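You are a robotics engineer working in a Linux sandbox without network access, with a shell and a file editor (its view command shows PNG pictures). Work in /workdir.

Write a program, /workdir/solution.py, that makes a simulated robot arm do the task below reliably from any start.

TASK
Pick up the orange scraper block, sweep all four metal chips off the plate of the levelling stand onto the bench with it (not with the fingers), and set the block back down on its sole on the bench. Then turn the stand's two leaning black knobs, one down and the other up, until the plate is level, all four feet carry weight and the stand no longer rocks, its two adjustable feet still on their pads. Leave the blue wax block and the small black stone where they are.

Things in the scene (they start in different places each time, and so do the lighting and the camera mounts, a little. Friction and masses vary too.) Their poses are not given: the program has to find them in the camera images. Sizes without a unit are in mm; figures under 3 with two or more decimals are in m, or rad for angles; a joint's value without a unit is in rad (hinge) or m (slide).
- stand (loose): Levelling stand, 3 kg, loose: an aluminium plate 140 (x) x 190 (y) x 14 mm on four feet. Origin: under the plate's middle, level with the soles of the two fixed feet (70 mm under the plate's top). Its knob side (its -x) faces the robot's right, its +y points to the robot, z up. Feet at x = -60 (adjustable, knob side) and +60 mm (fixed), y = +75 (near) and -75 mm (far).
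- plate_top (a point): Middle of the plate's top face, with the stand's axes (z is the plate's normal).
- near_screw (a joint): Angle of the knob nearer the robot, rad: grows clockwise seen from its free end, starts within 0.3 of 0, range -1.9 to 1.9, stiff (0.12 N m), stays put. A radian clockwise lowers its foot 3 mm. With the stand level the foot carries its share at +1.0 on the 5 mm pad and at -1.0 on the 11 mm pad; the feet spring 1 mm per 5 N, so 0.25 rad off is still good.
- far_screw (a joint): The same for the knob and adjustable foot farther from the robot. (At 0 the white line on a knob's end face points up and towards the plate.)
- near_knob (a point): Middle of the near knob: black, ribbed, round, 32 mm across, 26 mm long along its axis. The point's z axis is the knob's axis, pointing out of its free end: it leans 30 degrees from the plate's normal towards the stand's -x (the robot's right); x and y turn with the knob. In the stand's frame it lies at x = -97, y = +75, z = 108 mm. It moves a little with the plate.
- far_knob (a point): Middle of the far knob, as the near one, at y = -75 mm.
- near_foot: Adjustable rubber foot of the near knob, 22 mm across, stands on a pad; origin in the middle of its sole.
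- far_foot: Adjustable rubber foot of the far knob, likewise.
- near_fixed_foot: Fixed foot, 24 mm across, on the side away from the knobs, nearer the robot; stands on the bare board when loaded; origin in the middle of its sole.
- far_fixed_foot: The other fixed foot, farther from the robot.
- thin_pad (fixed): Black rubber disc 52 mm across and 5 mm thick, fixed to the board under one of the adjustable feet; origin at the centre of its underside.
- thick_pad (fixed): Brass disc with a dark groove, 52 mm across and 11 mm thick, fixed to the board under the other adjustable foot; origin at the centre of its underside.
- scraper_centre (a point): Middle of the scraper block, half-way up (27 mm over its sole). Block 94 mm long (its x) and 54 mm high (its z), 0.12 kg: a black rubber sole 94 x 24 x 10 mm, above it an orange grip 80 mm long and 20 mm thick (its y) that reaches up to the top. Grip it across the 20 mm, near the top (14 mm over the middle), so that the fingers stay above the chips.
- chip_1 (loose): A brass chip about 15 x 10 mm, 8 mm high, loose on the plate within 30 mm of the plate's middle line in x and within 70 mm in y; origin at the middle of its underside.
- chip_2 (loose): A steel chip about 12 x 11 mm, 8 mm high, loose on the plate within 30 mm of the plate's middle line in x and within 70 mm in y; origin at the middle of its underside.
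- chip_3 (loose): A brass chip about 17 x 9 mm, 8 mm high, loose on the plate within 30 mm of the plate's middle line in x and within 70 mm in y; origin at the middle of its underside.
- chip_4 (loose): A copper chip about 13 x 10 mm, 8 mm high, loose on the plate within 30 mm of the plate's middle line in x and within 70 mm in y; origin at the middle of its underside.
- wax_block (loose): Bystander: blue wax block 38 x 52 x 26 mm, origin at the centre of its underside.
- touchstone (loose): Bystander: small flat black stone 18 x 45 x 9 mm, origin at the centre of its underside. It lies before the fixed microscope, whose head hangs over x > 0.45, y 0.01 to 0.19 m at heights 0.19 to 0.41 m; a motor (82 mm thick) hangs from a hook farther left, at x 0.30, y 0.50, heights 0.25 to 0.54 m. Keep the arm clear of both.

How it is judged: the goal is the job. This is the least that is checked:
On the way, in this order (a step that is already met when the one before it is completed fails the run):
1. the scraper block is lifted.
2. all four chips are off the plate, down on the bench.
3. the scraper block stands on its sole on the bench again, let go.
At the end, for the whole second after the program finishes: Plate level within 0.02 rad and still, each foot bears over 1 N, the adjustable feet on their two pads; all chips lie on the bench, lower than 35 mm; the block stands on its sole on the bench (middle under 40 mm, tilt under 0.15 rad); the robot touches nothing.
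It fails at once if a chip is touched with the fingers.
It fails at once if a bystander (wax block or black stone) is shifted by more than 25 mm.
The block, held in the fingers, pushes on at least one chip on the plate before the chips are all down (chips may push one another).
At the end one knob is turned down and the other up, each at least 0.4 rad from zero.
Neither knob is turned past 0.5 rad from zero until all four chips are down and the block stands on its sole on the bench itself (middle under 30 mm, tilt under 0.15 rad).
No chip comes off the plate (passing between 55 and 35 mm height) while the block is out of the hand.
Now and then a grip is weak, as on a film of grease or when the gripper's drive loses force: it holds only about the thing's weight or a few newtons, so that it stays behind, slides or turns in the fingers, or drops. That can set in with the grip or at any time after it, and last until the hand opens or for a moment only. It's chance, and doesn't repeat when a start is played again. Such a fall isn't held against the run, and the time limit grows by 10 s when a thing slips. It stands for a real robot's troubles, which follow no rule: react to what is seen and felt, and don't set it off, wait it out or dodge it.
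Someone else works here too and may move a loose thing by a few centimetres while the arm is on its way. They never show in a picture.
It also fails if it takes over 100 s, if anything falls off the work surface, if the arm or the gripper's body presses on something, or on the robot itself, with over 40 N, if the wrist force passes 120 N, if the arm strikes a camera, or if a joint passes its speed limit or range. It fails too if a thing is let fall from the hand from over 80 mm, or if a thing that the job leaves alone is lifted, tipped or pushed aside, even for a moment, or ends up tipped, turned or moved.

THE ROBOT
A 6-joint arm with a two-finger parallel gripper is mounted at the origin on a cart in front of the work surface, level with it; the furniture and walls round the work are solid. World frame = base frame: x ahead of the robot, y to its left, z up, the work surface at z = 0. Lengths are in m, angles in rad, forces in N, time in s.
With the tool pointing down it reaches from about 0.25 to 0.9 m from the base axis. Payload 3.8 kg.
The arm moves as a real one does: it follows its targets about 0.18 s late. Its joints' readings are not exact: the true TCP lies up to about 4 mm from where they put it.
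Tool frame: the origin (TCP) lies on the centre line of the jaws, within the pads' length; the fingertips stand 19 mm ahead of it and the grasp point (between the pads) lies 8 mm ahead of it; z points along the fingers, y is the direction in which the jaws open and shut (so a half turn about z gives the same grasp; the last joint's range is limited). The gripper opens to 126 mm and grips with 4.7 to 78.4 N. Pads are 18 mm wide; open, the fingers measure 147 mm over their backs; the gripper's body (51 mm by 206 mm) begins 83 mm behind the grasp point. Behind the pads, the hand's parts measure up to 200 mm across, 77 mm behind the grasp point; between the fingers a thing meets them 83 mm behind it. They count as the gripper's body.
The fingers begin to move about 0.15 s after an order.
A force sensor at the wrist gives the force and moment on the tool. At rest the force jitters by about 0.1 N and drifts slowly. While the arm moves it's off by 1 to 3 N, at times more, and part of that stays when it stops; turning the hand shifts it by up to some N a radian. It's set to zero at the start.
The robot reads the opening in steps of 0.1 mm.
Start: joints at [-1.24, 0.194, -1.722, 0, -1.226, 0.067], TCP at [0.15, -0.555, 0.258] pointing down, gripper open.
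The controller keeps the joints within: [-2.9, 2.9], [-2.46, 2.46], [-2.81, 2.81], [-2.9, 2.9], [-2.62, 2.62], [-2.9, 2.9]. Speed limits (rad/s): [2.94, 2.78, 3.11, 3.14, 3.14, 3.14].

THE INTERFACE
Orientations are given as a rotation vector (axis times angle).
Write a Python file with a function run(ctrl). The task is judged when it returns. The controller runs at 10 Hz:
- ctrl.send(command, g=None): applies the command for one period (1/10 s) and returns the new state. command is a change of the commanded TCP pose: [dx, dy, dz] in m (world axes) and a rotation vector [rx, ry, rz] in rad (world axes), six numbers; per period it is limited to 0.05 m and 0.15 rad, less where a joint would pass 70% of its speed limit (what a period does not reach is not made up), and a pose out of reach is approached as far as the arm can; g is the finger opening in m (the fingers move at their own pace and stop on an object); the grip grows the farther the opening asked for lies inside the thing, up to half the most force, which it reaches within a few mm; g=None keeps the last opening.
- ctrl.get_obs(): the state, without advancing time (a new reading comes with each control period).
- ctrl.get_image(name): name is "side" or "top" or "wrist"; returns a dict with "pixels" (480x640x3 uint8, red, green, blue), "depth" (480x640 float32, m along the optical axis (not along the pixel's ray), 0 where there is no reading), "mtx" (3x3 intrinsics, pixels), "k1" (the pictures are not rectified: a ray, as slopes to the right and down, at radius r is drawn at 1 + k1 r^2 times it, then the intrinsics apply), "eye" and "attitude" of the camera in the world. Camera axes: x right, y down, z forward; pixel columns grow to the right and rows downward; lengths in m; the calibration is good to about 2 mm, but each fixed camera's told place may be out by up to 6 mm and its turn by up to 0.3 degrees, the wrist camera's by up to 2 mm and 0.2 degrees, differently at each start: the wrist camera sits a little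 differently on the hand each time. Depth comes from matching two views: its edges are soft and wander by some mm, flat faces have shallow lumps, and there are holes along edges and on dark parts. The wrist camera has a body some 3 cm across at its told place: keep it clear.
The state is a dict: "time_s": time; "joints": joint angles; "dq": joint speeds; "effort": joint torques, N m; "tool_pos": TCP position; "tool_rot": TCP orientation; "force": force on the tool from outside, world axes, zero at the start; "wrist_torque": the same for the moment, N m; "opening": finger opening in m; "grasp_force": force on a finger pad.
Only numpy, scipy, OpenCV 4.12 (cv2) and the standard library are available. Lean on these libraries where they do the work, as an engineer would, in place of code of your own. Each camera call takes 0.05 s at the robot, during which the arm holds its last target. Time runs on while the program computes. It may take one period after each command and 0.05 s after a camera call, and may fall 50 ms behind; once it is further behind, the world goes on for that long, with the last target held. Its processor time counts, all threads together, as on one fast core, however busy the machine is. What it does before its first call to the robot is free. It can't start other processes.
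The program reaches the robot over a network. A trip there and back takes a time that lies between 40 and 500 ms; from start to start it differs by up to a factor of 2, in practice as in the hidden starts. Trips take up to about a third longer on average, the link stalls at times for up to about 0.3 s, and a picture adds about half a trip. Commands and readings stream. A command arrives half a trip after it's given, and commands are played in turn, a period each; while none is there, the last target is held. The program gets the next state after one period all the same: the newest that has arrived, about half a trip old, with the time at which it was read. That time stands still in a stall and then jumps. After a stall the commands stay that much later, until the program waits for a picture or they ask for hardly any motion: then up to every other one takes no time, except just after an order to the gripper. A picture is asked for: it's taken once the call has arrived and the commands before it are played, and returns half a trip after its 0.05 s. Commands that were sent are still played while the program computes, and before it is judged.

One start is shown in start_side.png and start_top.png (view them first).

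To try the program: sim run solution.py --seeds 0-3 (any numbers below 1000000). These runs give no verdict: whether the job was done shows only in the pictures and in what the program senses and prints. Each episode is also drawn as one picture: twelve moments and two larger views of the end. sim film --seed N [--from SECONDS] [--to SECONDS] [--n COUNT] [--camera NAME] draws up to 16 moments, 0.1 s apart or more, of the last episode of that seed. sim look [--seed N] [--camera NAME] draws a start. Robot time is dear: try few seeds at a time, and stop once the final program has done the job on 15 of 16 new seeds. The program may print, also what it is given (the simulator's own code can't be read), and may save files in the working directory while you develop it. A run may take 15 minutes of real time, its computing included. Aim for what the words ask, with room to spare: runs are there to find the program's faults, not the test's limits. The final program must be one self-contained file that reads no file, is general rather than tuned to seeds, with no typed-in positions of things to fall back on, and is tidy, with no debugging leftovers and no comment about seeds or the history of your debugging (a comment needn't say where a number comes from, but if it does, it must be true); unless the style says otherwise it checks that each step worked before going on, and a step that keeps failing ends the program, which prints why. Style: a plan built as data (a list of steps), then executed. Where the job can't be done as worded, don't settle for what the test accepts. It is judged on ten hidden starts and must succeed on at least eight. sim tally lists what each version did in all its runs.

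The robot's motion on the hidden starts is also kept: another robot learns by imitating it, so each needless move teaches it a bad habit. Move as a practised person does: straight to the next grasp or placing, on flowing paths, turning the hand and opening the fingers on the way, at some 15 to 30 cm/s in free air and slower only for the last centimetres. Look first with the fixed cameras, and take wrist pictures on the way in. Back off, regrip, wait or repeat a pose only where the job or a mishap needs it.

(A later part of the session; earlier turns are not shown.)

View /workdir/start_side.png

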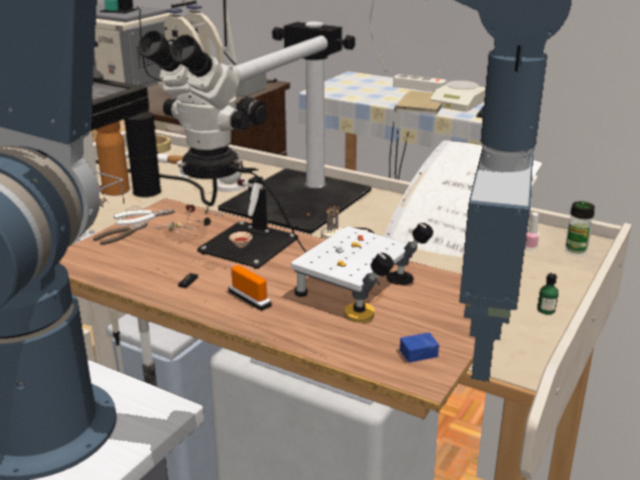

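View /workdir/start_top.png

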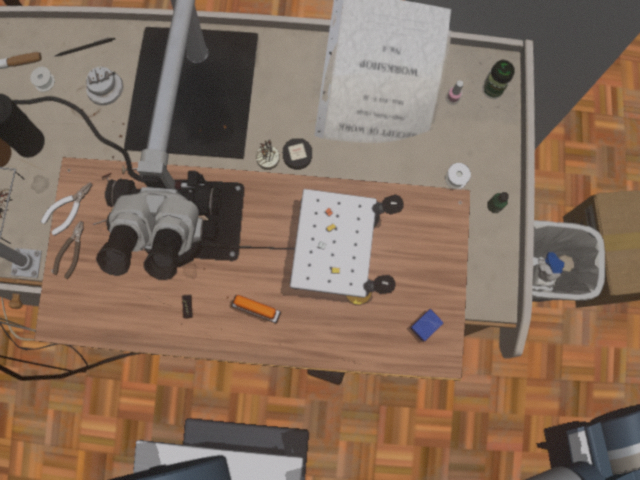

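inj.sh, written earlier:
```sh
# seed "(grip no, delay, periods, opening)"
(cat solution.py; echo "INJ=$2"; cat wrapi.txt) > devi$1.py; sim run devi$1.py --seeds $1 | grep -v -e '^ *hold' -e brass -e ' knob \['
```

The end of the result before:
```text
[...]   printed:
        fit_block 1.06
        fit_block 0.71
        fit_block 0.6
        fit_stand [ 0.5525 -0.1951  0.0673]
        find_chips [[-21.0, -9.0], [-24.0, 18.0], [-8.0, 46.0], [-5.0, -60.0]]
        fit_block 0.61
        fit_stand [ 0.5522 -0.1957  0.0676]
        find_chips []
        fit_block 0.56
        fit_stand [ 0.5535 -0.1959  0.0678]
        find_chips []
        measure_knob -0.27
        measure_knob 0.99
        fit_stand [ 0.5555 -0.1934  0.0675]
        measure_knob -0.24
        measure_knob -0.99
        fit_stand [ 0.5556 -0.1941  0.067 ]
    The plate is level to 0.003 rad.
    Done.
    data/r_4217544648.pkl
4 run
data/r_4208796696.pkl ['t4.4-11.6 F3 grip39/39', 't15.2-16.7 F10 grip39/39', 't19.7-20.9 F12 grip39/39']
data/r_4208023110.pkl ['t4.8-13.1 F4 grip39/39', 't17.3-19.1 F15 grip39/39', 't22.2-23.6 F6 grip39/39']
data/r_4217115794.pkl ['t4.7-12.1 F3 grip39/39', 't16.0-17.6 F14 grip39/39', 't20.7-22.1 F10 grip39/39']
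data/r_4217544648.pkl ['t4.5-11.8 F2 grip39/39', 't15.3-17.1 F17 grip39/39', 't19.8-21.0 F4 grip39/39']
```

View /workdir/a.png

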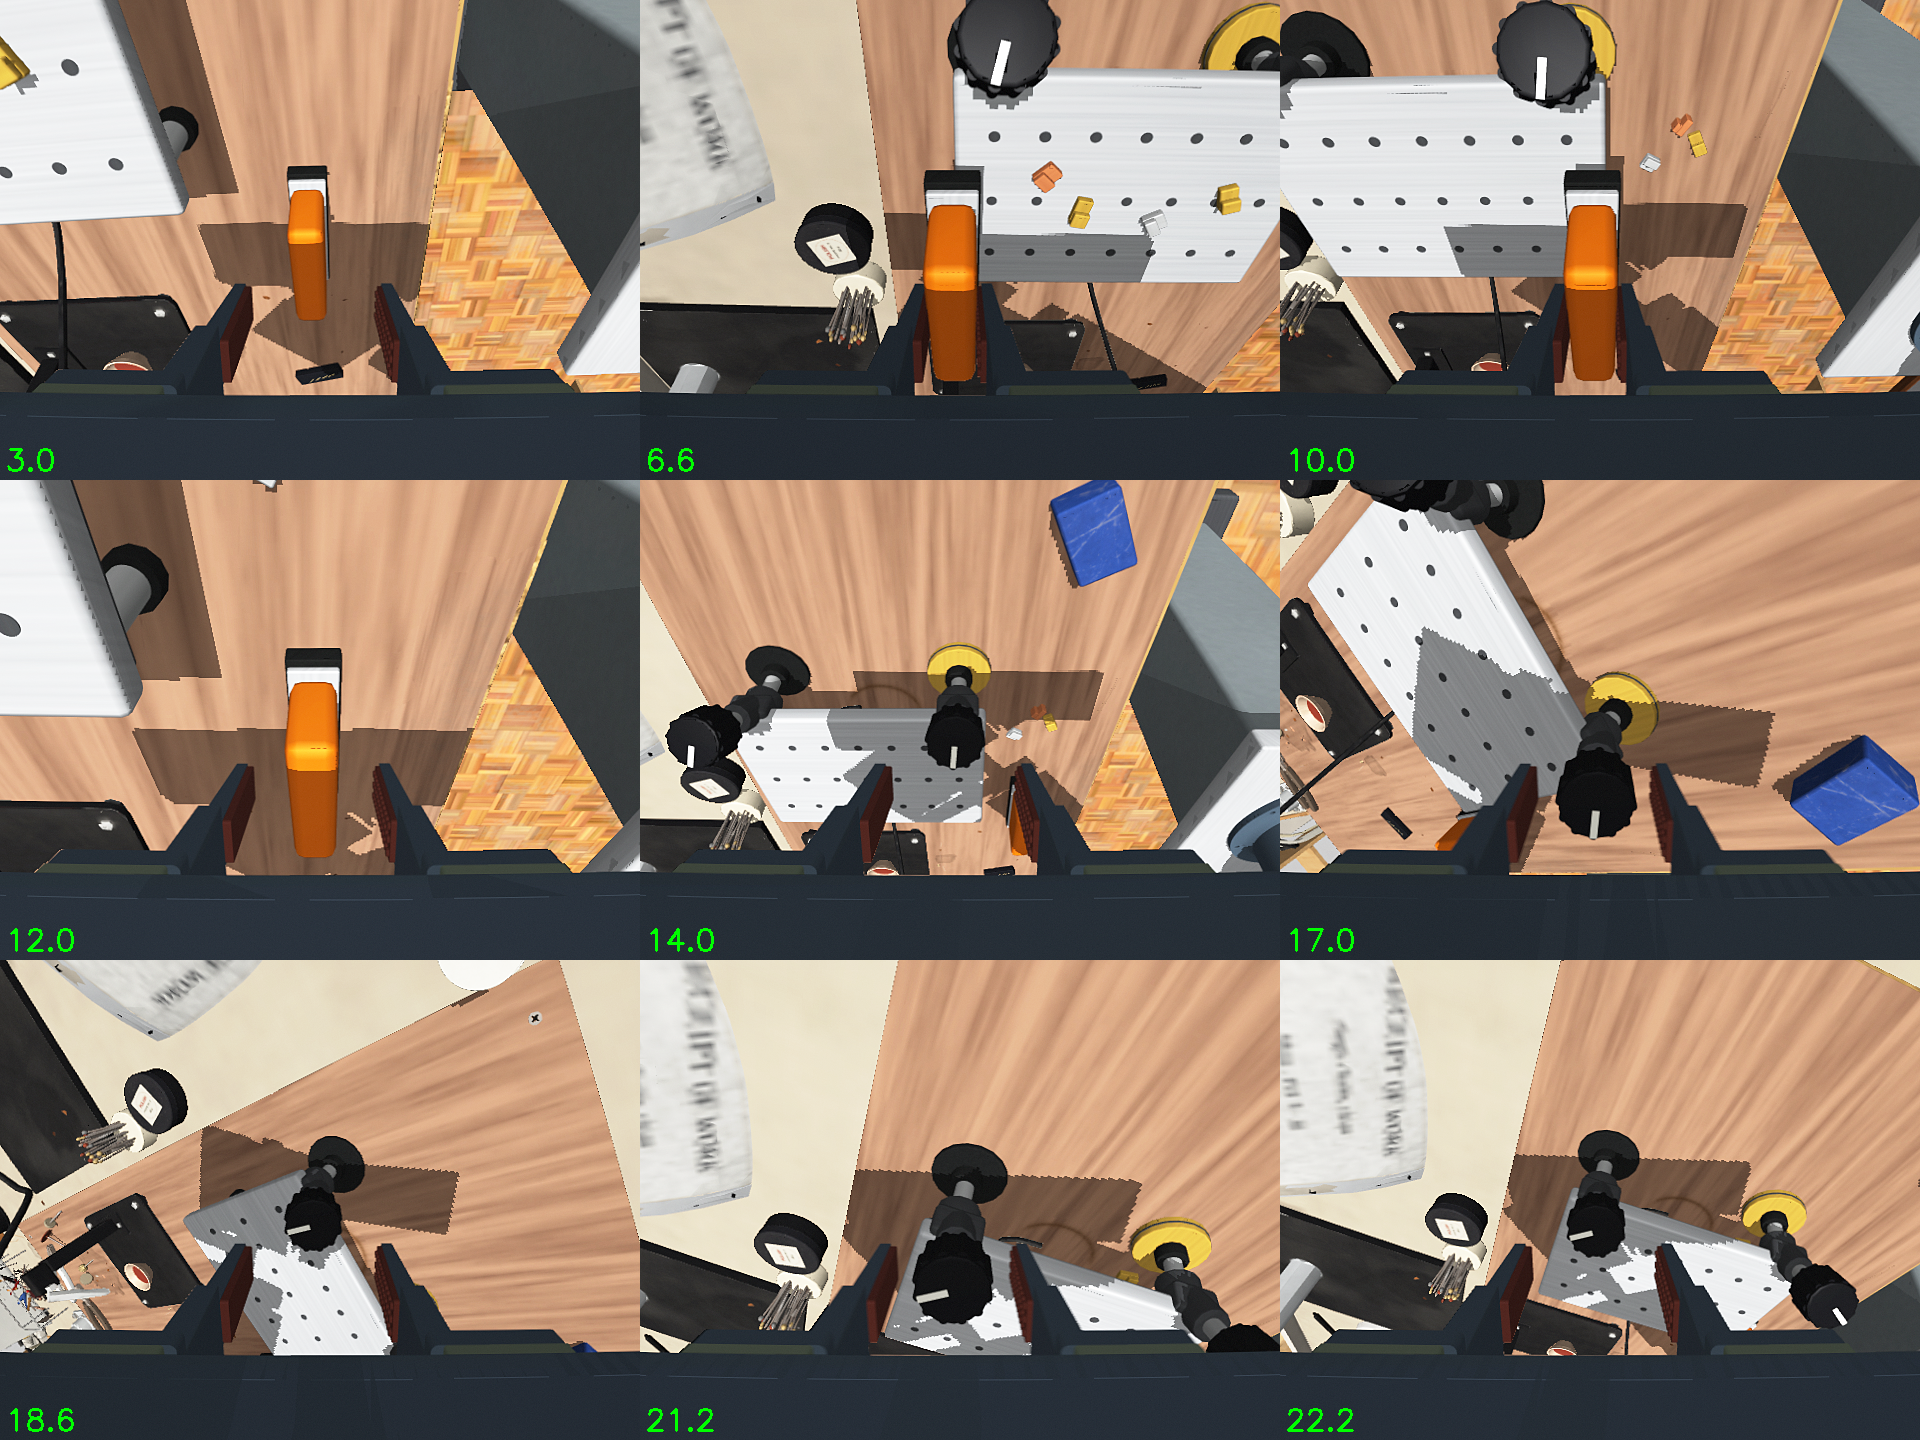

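```bash
cd /workdir; sh inj.sh 34 "(1,1,22,.0197)"
```

```text
seed 34: ran (29.58 s, 0.28 s of it while the program computed)
  peaks (forces smoothed over 0.04 s; joint_speed as a share of its limit): {'wrist_N': 13.16, 'joint_speed': 0.33}
  printed:
    5.8 s, sweep: the grip has gone weak, so the block is put back for a new one
    The plate is level to 0.005 rad.
    Done.
    data/r_4288039281.pkl
seed 34 drawn, picture: /workdir/pics/film_41_34.png
1 run
```

```bash
cd /workdir; sim run solution.py --seeds 100-107 | tee f1 | grep -v drawn
```

```text
seed 100: ran (24.89 s, 0.05 s of it while the program computed)
  peaks (forces smoothed over 0.04 s; joint_speed as a share of its limit): {'wrist_N': 15.53, 'joint_speed': 0.33}
  printed:
    The plate is level to 0.001 rad.
    Done.
seed 101: ran (25.08 s, 0.23 s of it while the program computed)
  peaks (forces smoothed over 0.04 s; joint_speed as a share of its limit): {'wrist_N': 12.6, 'joint_speed': 0.35}
  printed:
    The plate is level to 0.004 rad.
    Done.
seed 102: ran (24.47 s, 0.41 s of it while the program computed)
  peaks (forces smoothed over 0.04 s; joint_speed as a share of its limit): {'wrist_N': 13.8, 'joint_speed': 0.35}; upsets: ['scraper was moved 26 mm at 2.3 s']
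  printed:
    The plate is level to 0.002 rad.
    Done.
seed 103: ran (26.03 s, 0.54 s of it while the program computed)
  peaks (forces smoothed over 0.04 s; joint_speed as a share of its limit): {'wrist_N': 14.98, 'joint_speed': 0.33}; upsets: ['scraper was moved 18 mm at 2.3 s']
  printed:
    The plate is level to 0.005 rad.
    Done.
seed 104: ran (23.46 s, 0.12 s of it while the program computed)
  peaks (forces smoothed over 0.04 s; joint_speed as a share of its limit): {'wrist_N': 8.06, 'joint_speed': 0.33}
  printed:
    The plate is level to 0.005 rad.
    Done.
seed 105: ran (25.96 s, 0.43 s of it while the program computed)
  peaks (forces smoothed over 0.04 s; joint_speed as a share of its limit): {'wrist_N': 14.62, 'joint_speed': 0.34}; upsets: ['scraper was moved 29 mm at 2.6 s']
  printed:
    The plate is level to 0.004 rad.
    Done.
seed 106: ran (24.13 s, 0.17 s of it while the program computed)
  peaks (forces smoothed over 0.04 s; joint_speed as a share of its limit): {'wrist_N': 17.54, 'joint_speed': 0.33}
  printed:
    The plate is level to 0.002 rad.
    Done.
seed 107: ran (23.49 s, 0.17 s of it while the program computed)
  peaks (forces smoothed over 0.04 s; joint_speed as a share of its limit): {'wrist_N': 8.92, 'joint_speed': 0.34}
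  printed:
    The plate is level to 0.002 rad.
    Done.
8 run
```

```bash
cd /workdir; sim run solution.py --seeds 108-115 | tee f2 | grep -v drawn; python - <<'E'
import re,cv2,numpy as np
fs=re.findall(r'picture: (\S+)',open('f1').read()+open('f2').read())
ims=[cv2.resize(cv2.imread(f)[825:1015,760:1060],None,fx=1.65,fy=1.65,interpolation=cv2.INTER_CUBIC) for f in fs]
cv2.imwrite('a.png',np.vstack([np.hstack(ims[i:i+4]) for i in range(0,16,4)]))
E
```

View /workdir/a.png

```text
seed 108: ran (25.09 s, 0.14 s of it while the program computed)
  peaks (forces smoothed over 0.04 s; joint_speed as a share of its limit): {'wrist_N': 11.02, 'joint_speed': 0.34}; upsets: ['scraper was moved 27 mm at 2.3 s']
  printed:
    The plate is level to 0.004 rad.
    Done.
seed 109: ran (25.09 s, 0.23 s of it while the program computed)
  peaks (forces smoothed over 0.04 s; joint_speed as a share of its limit): {'wrist_N': 16.75, 'joint_speed': 0.35}
  printed:
    The plate is level to 0.001 rad.
    Done.
seed 110: ran (25.06 s, 0.15 s of it while the program computed)
  peaks (forces smoothed over 0.04 s; joint_speed as a share of its limit): {'wrist_N': 13.37, 'joint_speed': 0.35}
  printed:
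    The plate is level to 0.008 rad.
    Done.
seed 111: ran (23.5 s)
  peaks (forces smoothed over 0.04 s; joint_speed as a share of its limit): {'wrist_N': 13.98, 'joint_speed': 0.34}
  printed:
    The plate is level to 0.002 rad.
    Done.
seed 112: ran (24.85 s, 0.23 s of it while the program computed)
  peaks (forces smoothed over 0.04 s; joint_speed as a share of its limit): {'wrist_N': 13.32, 'joint_speed': 0.35}
  printed:
    The plate is level to 0.007 rad.
    Done.
seed 113: ran (24.22 s, 0.24 s of it while the program computed)
  peaks (forces smoothed over 0.04 s; joint_speed as a share of its limit): {'wrist_N': 13.89, 'joint_speed': 0.34}
  printed:
    The plate is level to 0.001 rad.
    Done.
seed 114: ran (24.46 s, 0.36 s of it while the program computed)
  peaks (forces smoothed over 0.04 s; joint_speed as a share of its limit): {'wrist_N': 13.68, 'joint_speed': 0.35}
  printed:
    The plate is level to 0.003 rad.
    Done.
seed 115: ran (23.76 s, 0.53 s of it while the program computed)
  peaks (forces smoothed over 0.04 s; joint_speed as a share of its limit): {'wrist_N': 14.77, 'joint_speed': 0.35}
  printed:
    The plate is level to 0.001 rad.
    Done.
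8 run
```

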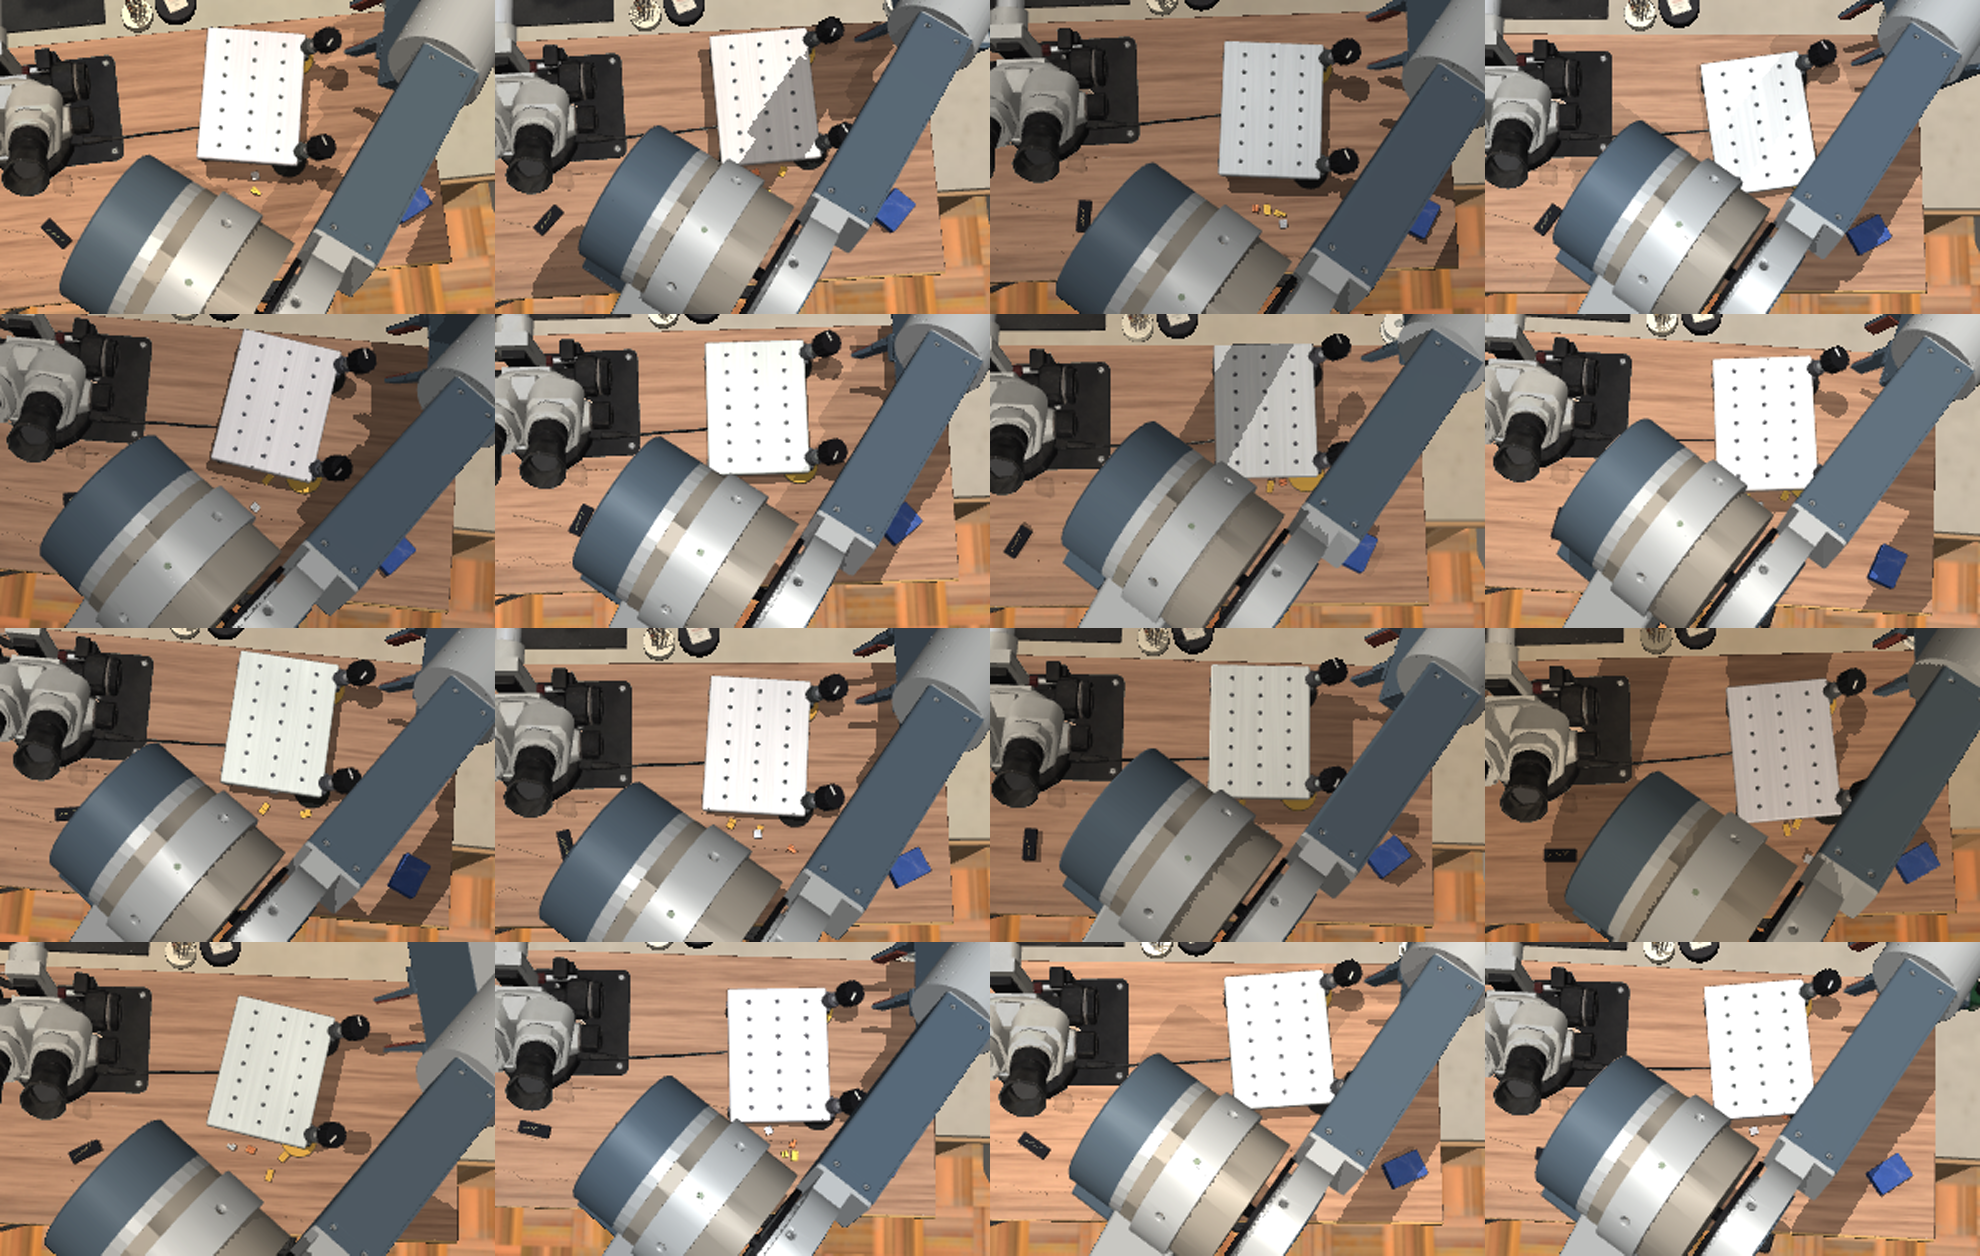

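```bash
cd /workdir; python - <<'E'
import re,cv2,numpy as np
fs=re.findall(r'picture: (\S+)',open('f1').read()+open('f2').read())
ims=[cv2.resize(cv2.imread(f)[535:635,955:1125],None,fx=2.9,fy=2.9,interpolation=cv2.INTER_CUBIC) for f in fs]
cv2.imwrite('a.png',np.vstack([np.hstack(ims[i:i+4]) for i in range(0,16,4)]))
E
sim tally | tail -25; grep -n -i -e seed -e 'open(' solution.py; for n in $(grep -oP '^[A-Z_, ]+(?= =)' solution.py | tr ', ' '\n\n'); do [ $(grep -cw $n solution.py) -lt 2 ] && echo unused $n; done; mkdir -p dev && mv *.txt *.sh t?.py v*.py k*.py dev*.py ex.py grab.py ld.py old1.py summ.py tr.py dev/; ls
```

View /workdir/a.png

```text
versions 1-8: 27 runs
version 9, devi23.py: 1 runs, on seeds 23; peak wrist force 3 N, highest fall 0 mm, largest shift of a thing to be left alone 0 mm
version 10, devi21.py: 1 runs, on seeds 21; peak wrist force 62 N, highest fall 48 mm, largest shift of a thing to be left alone 0 mm
version 11, devi23.py: 1 runs, on seeds 23; peak wrist force 9 N, highest fall 54 mm, largest shift of a thing to be left alone 0 mm
version 12, devi21.py: 1 runs, on seeds 21; peak wrist force 13 N, highest fall 56 mm, largest shift of a thing to be left alone 0 mm
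version 13, devi24.py: 1 runs, on seeds 24; peak wrist force 14 N, highest fall 62 mm, largest shift of a thing to be left alone 0 mm
version 14, devi24.py: 1 runs, on seeds 24; peak wrist force 52 N, highest fall 20 mm, largest shift of a thing to be left alone 0 mm
version 15, devi25.py: 1 runs, on seeds 25; peak wrist force 47 N, highest fall 29 mm, largest shift of a thing to be left alone 0 mm
version 16, devi24.py: 1 runs, on seeds 24; peak wrist force 10 N, highest fall 57 mm, largest shift of a thing to be left alone 0 mm
version 17, devi25.py: 1 runs, on seeds 25; peak wrist force 10 N, highest fall 52 mm, largest shift of a thing to be left alone 0 mm
version 18, dev.py: 4 runs, on seeds 30-33; peak wrist force 16 N, highest fall 67 mm, largest shift of a thing to be left alone 0 mm
version 19, devi34.py: 1 runs, on seeds 34; peak wrist force 13 N, highest fall 61 mm, largest shift of a thing to be left alone 0 mm
version 20, solution.py as it stands: 16 runs, on seeds 100-115; peak wrist force 18 N, highest fall 57 mm, largest shift of a thing to be left alone 0 mm
a.png
b.png
c.png
data
dev
e0.png
e1.png
f1
f2
log
pics
solution.py
start_side.png
start_top.png
w.png
z0.png
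z1.png
mv: cannot stat 'tr.py': No such file or directory
```

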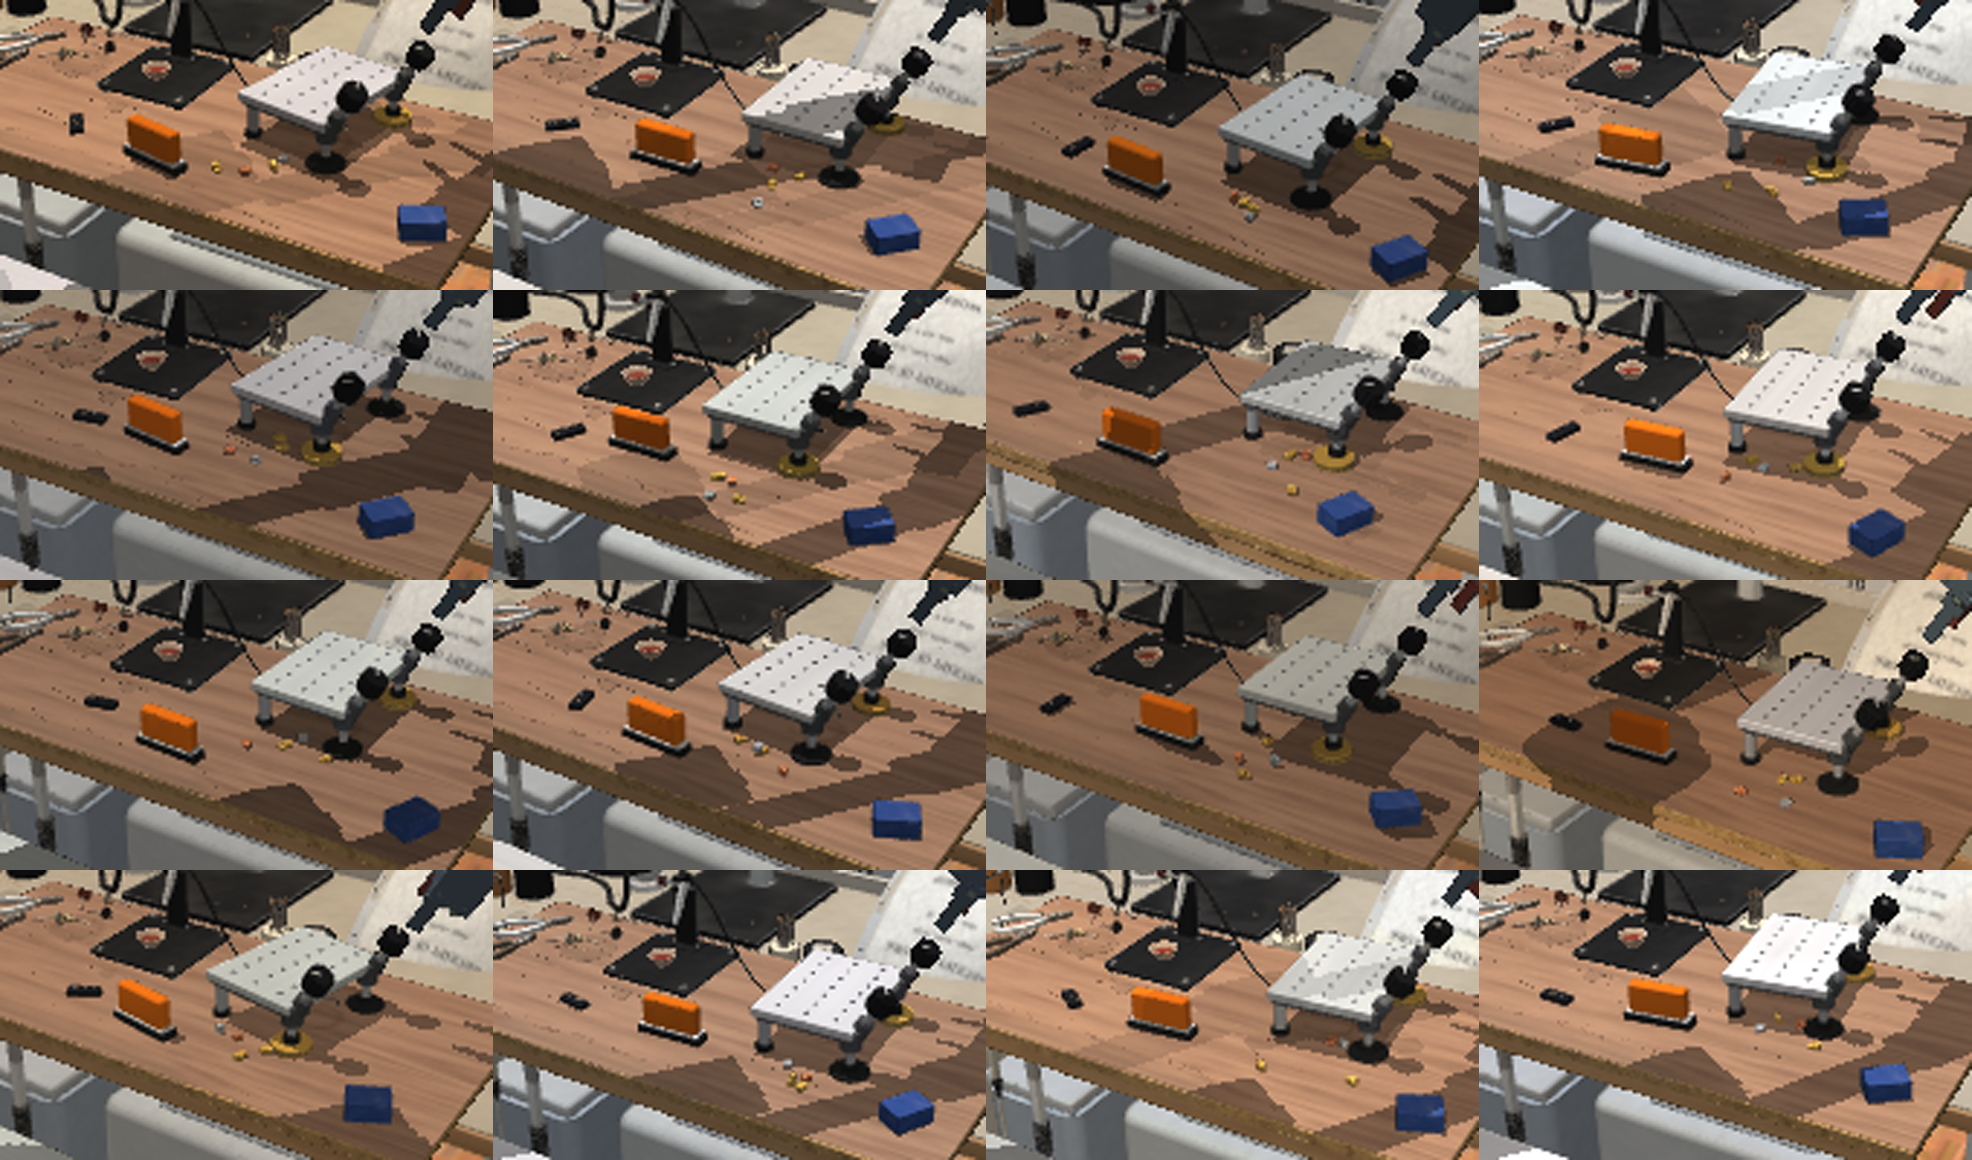

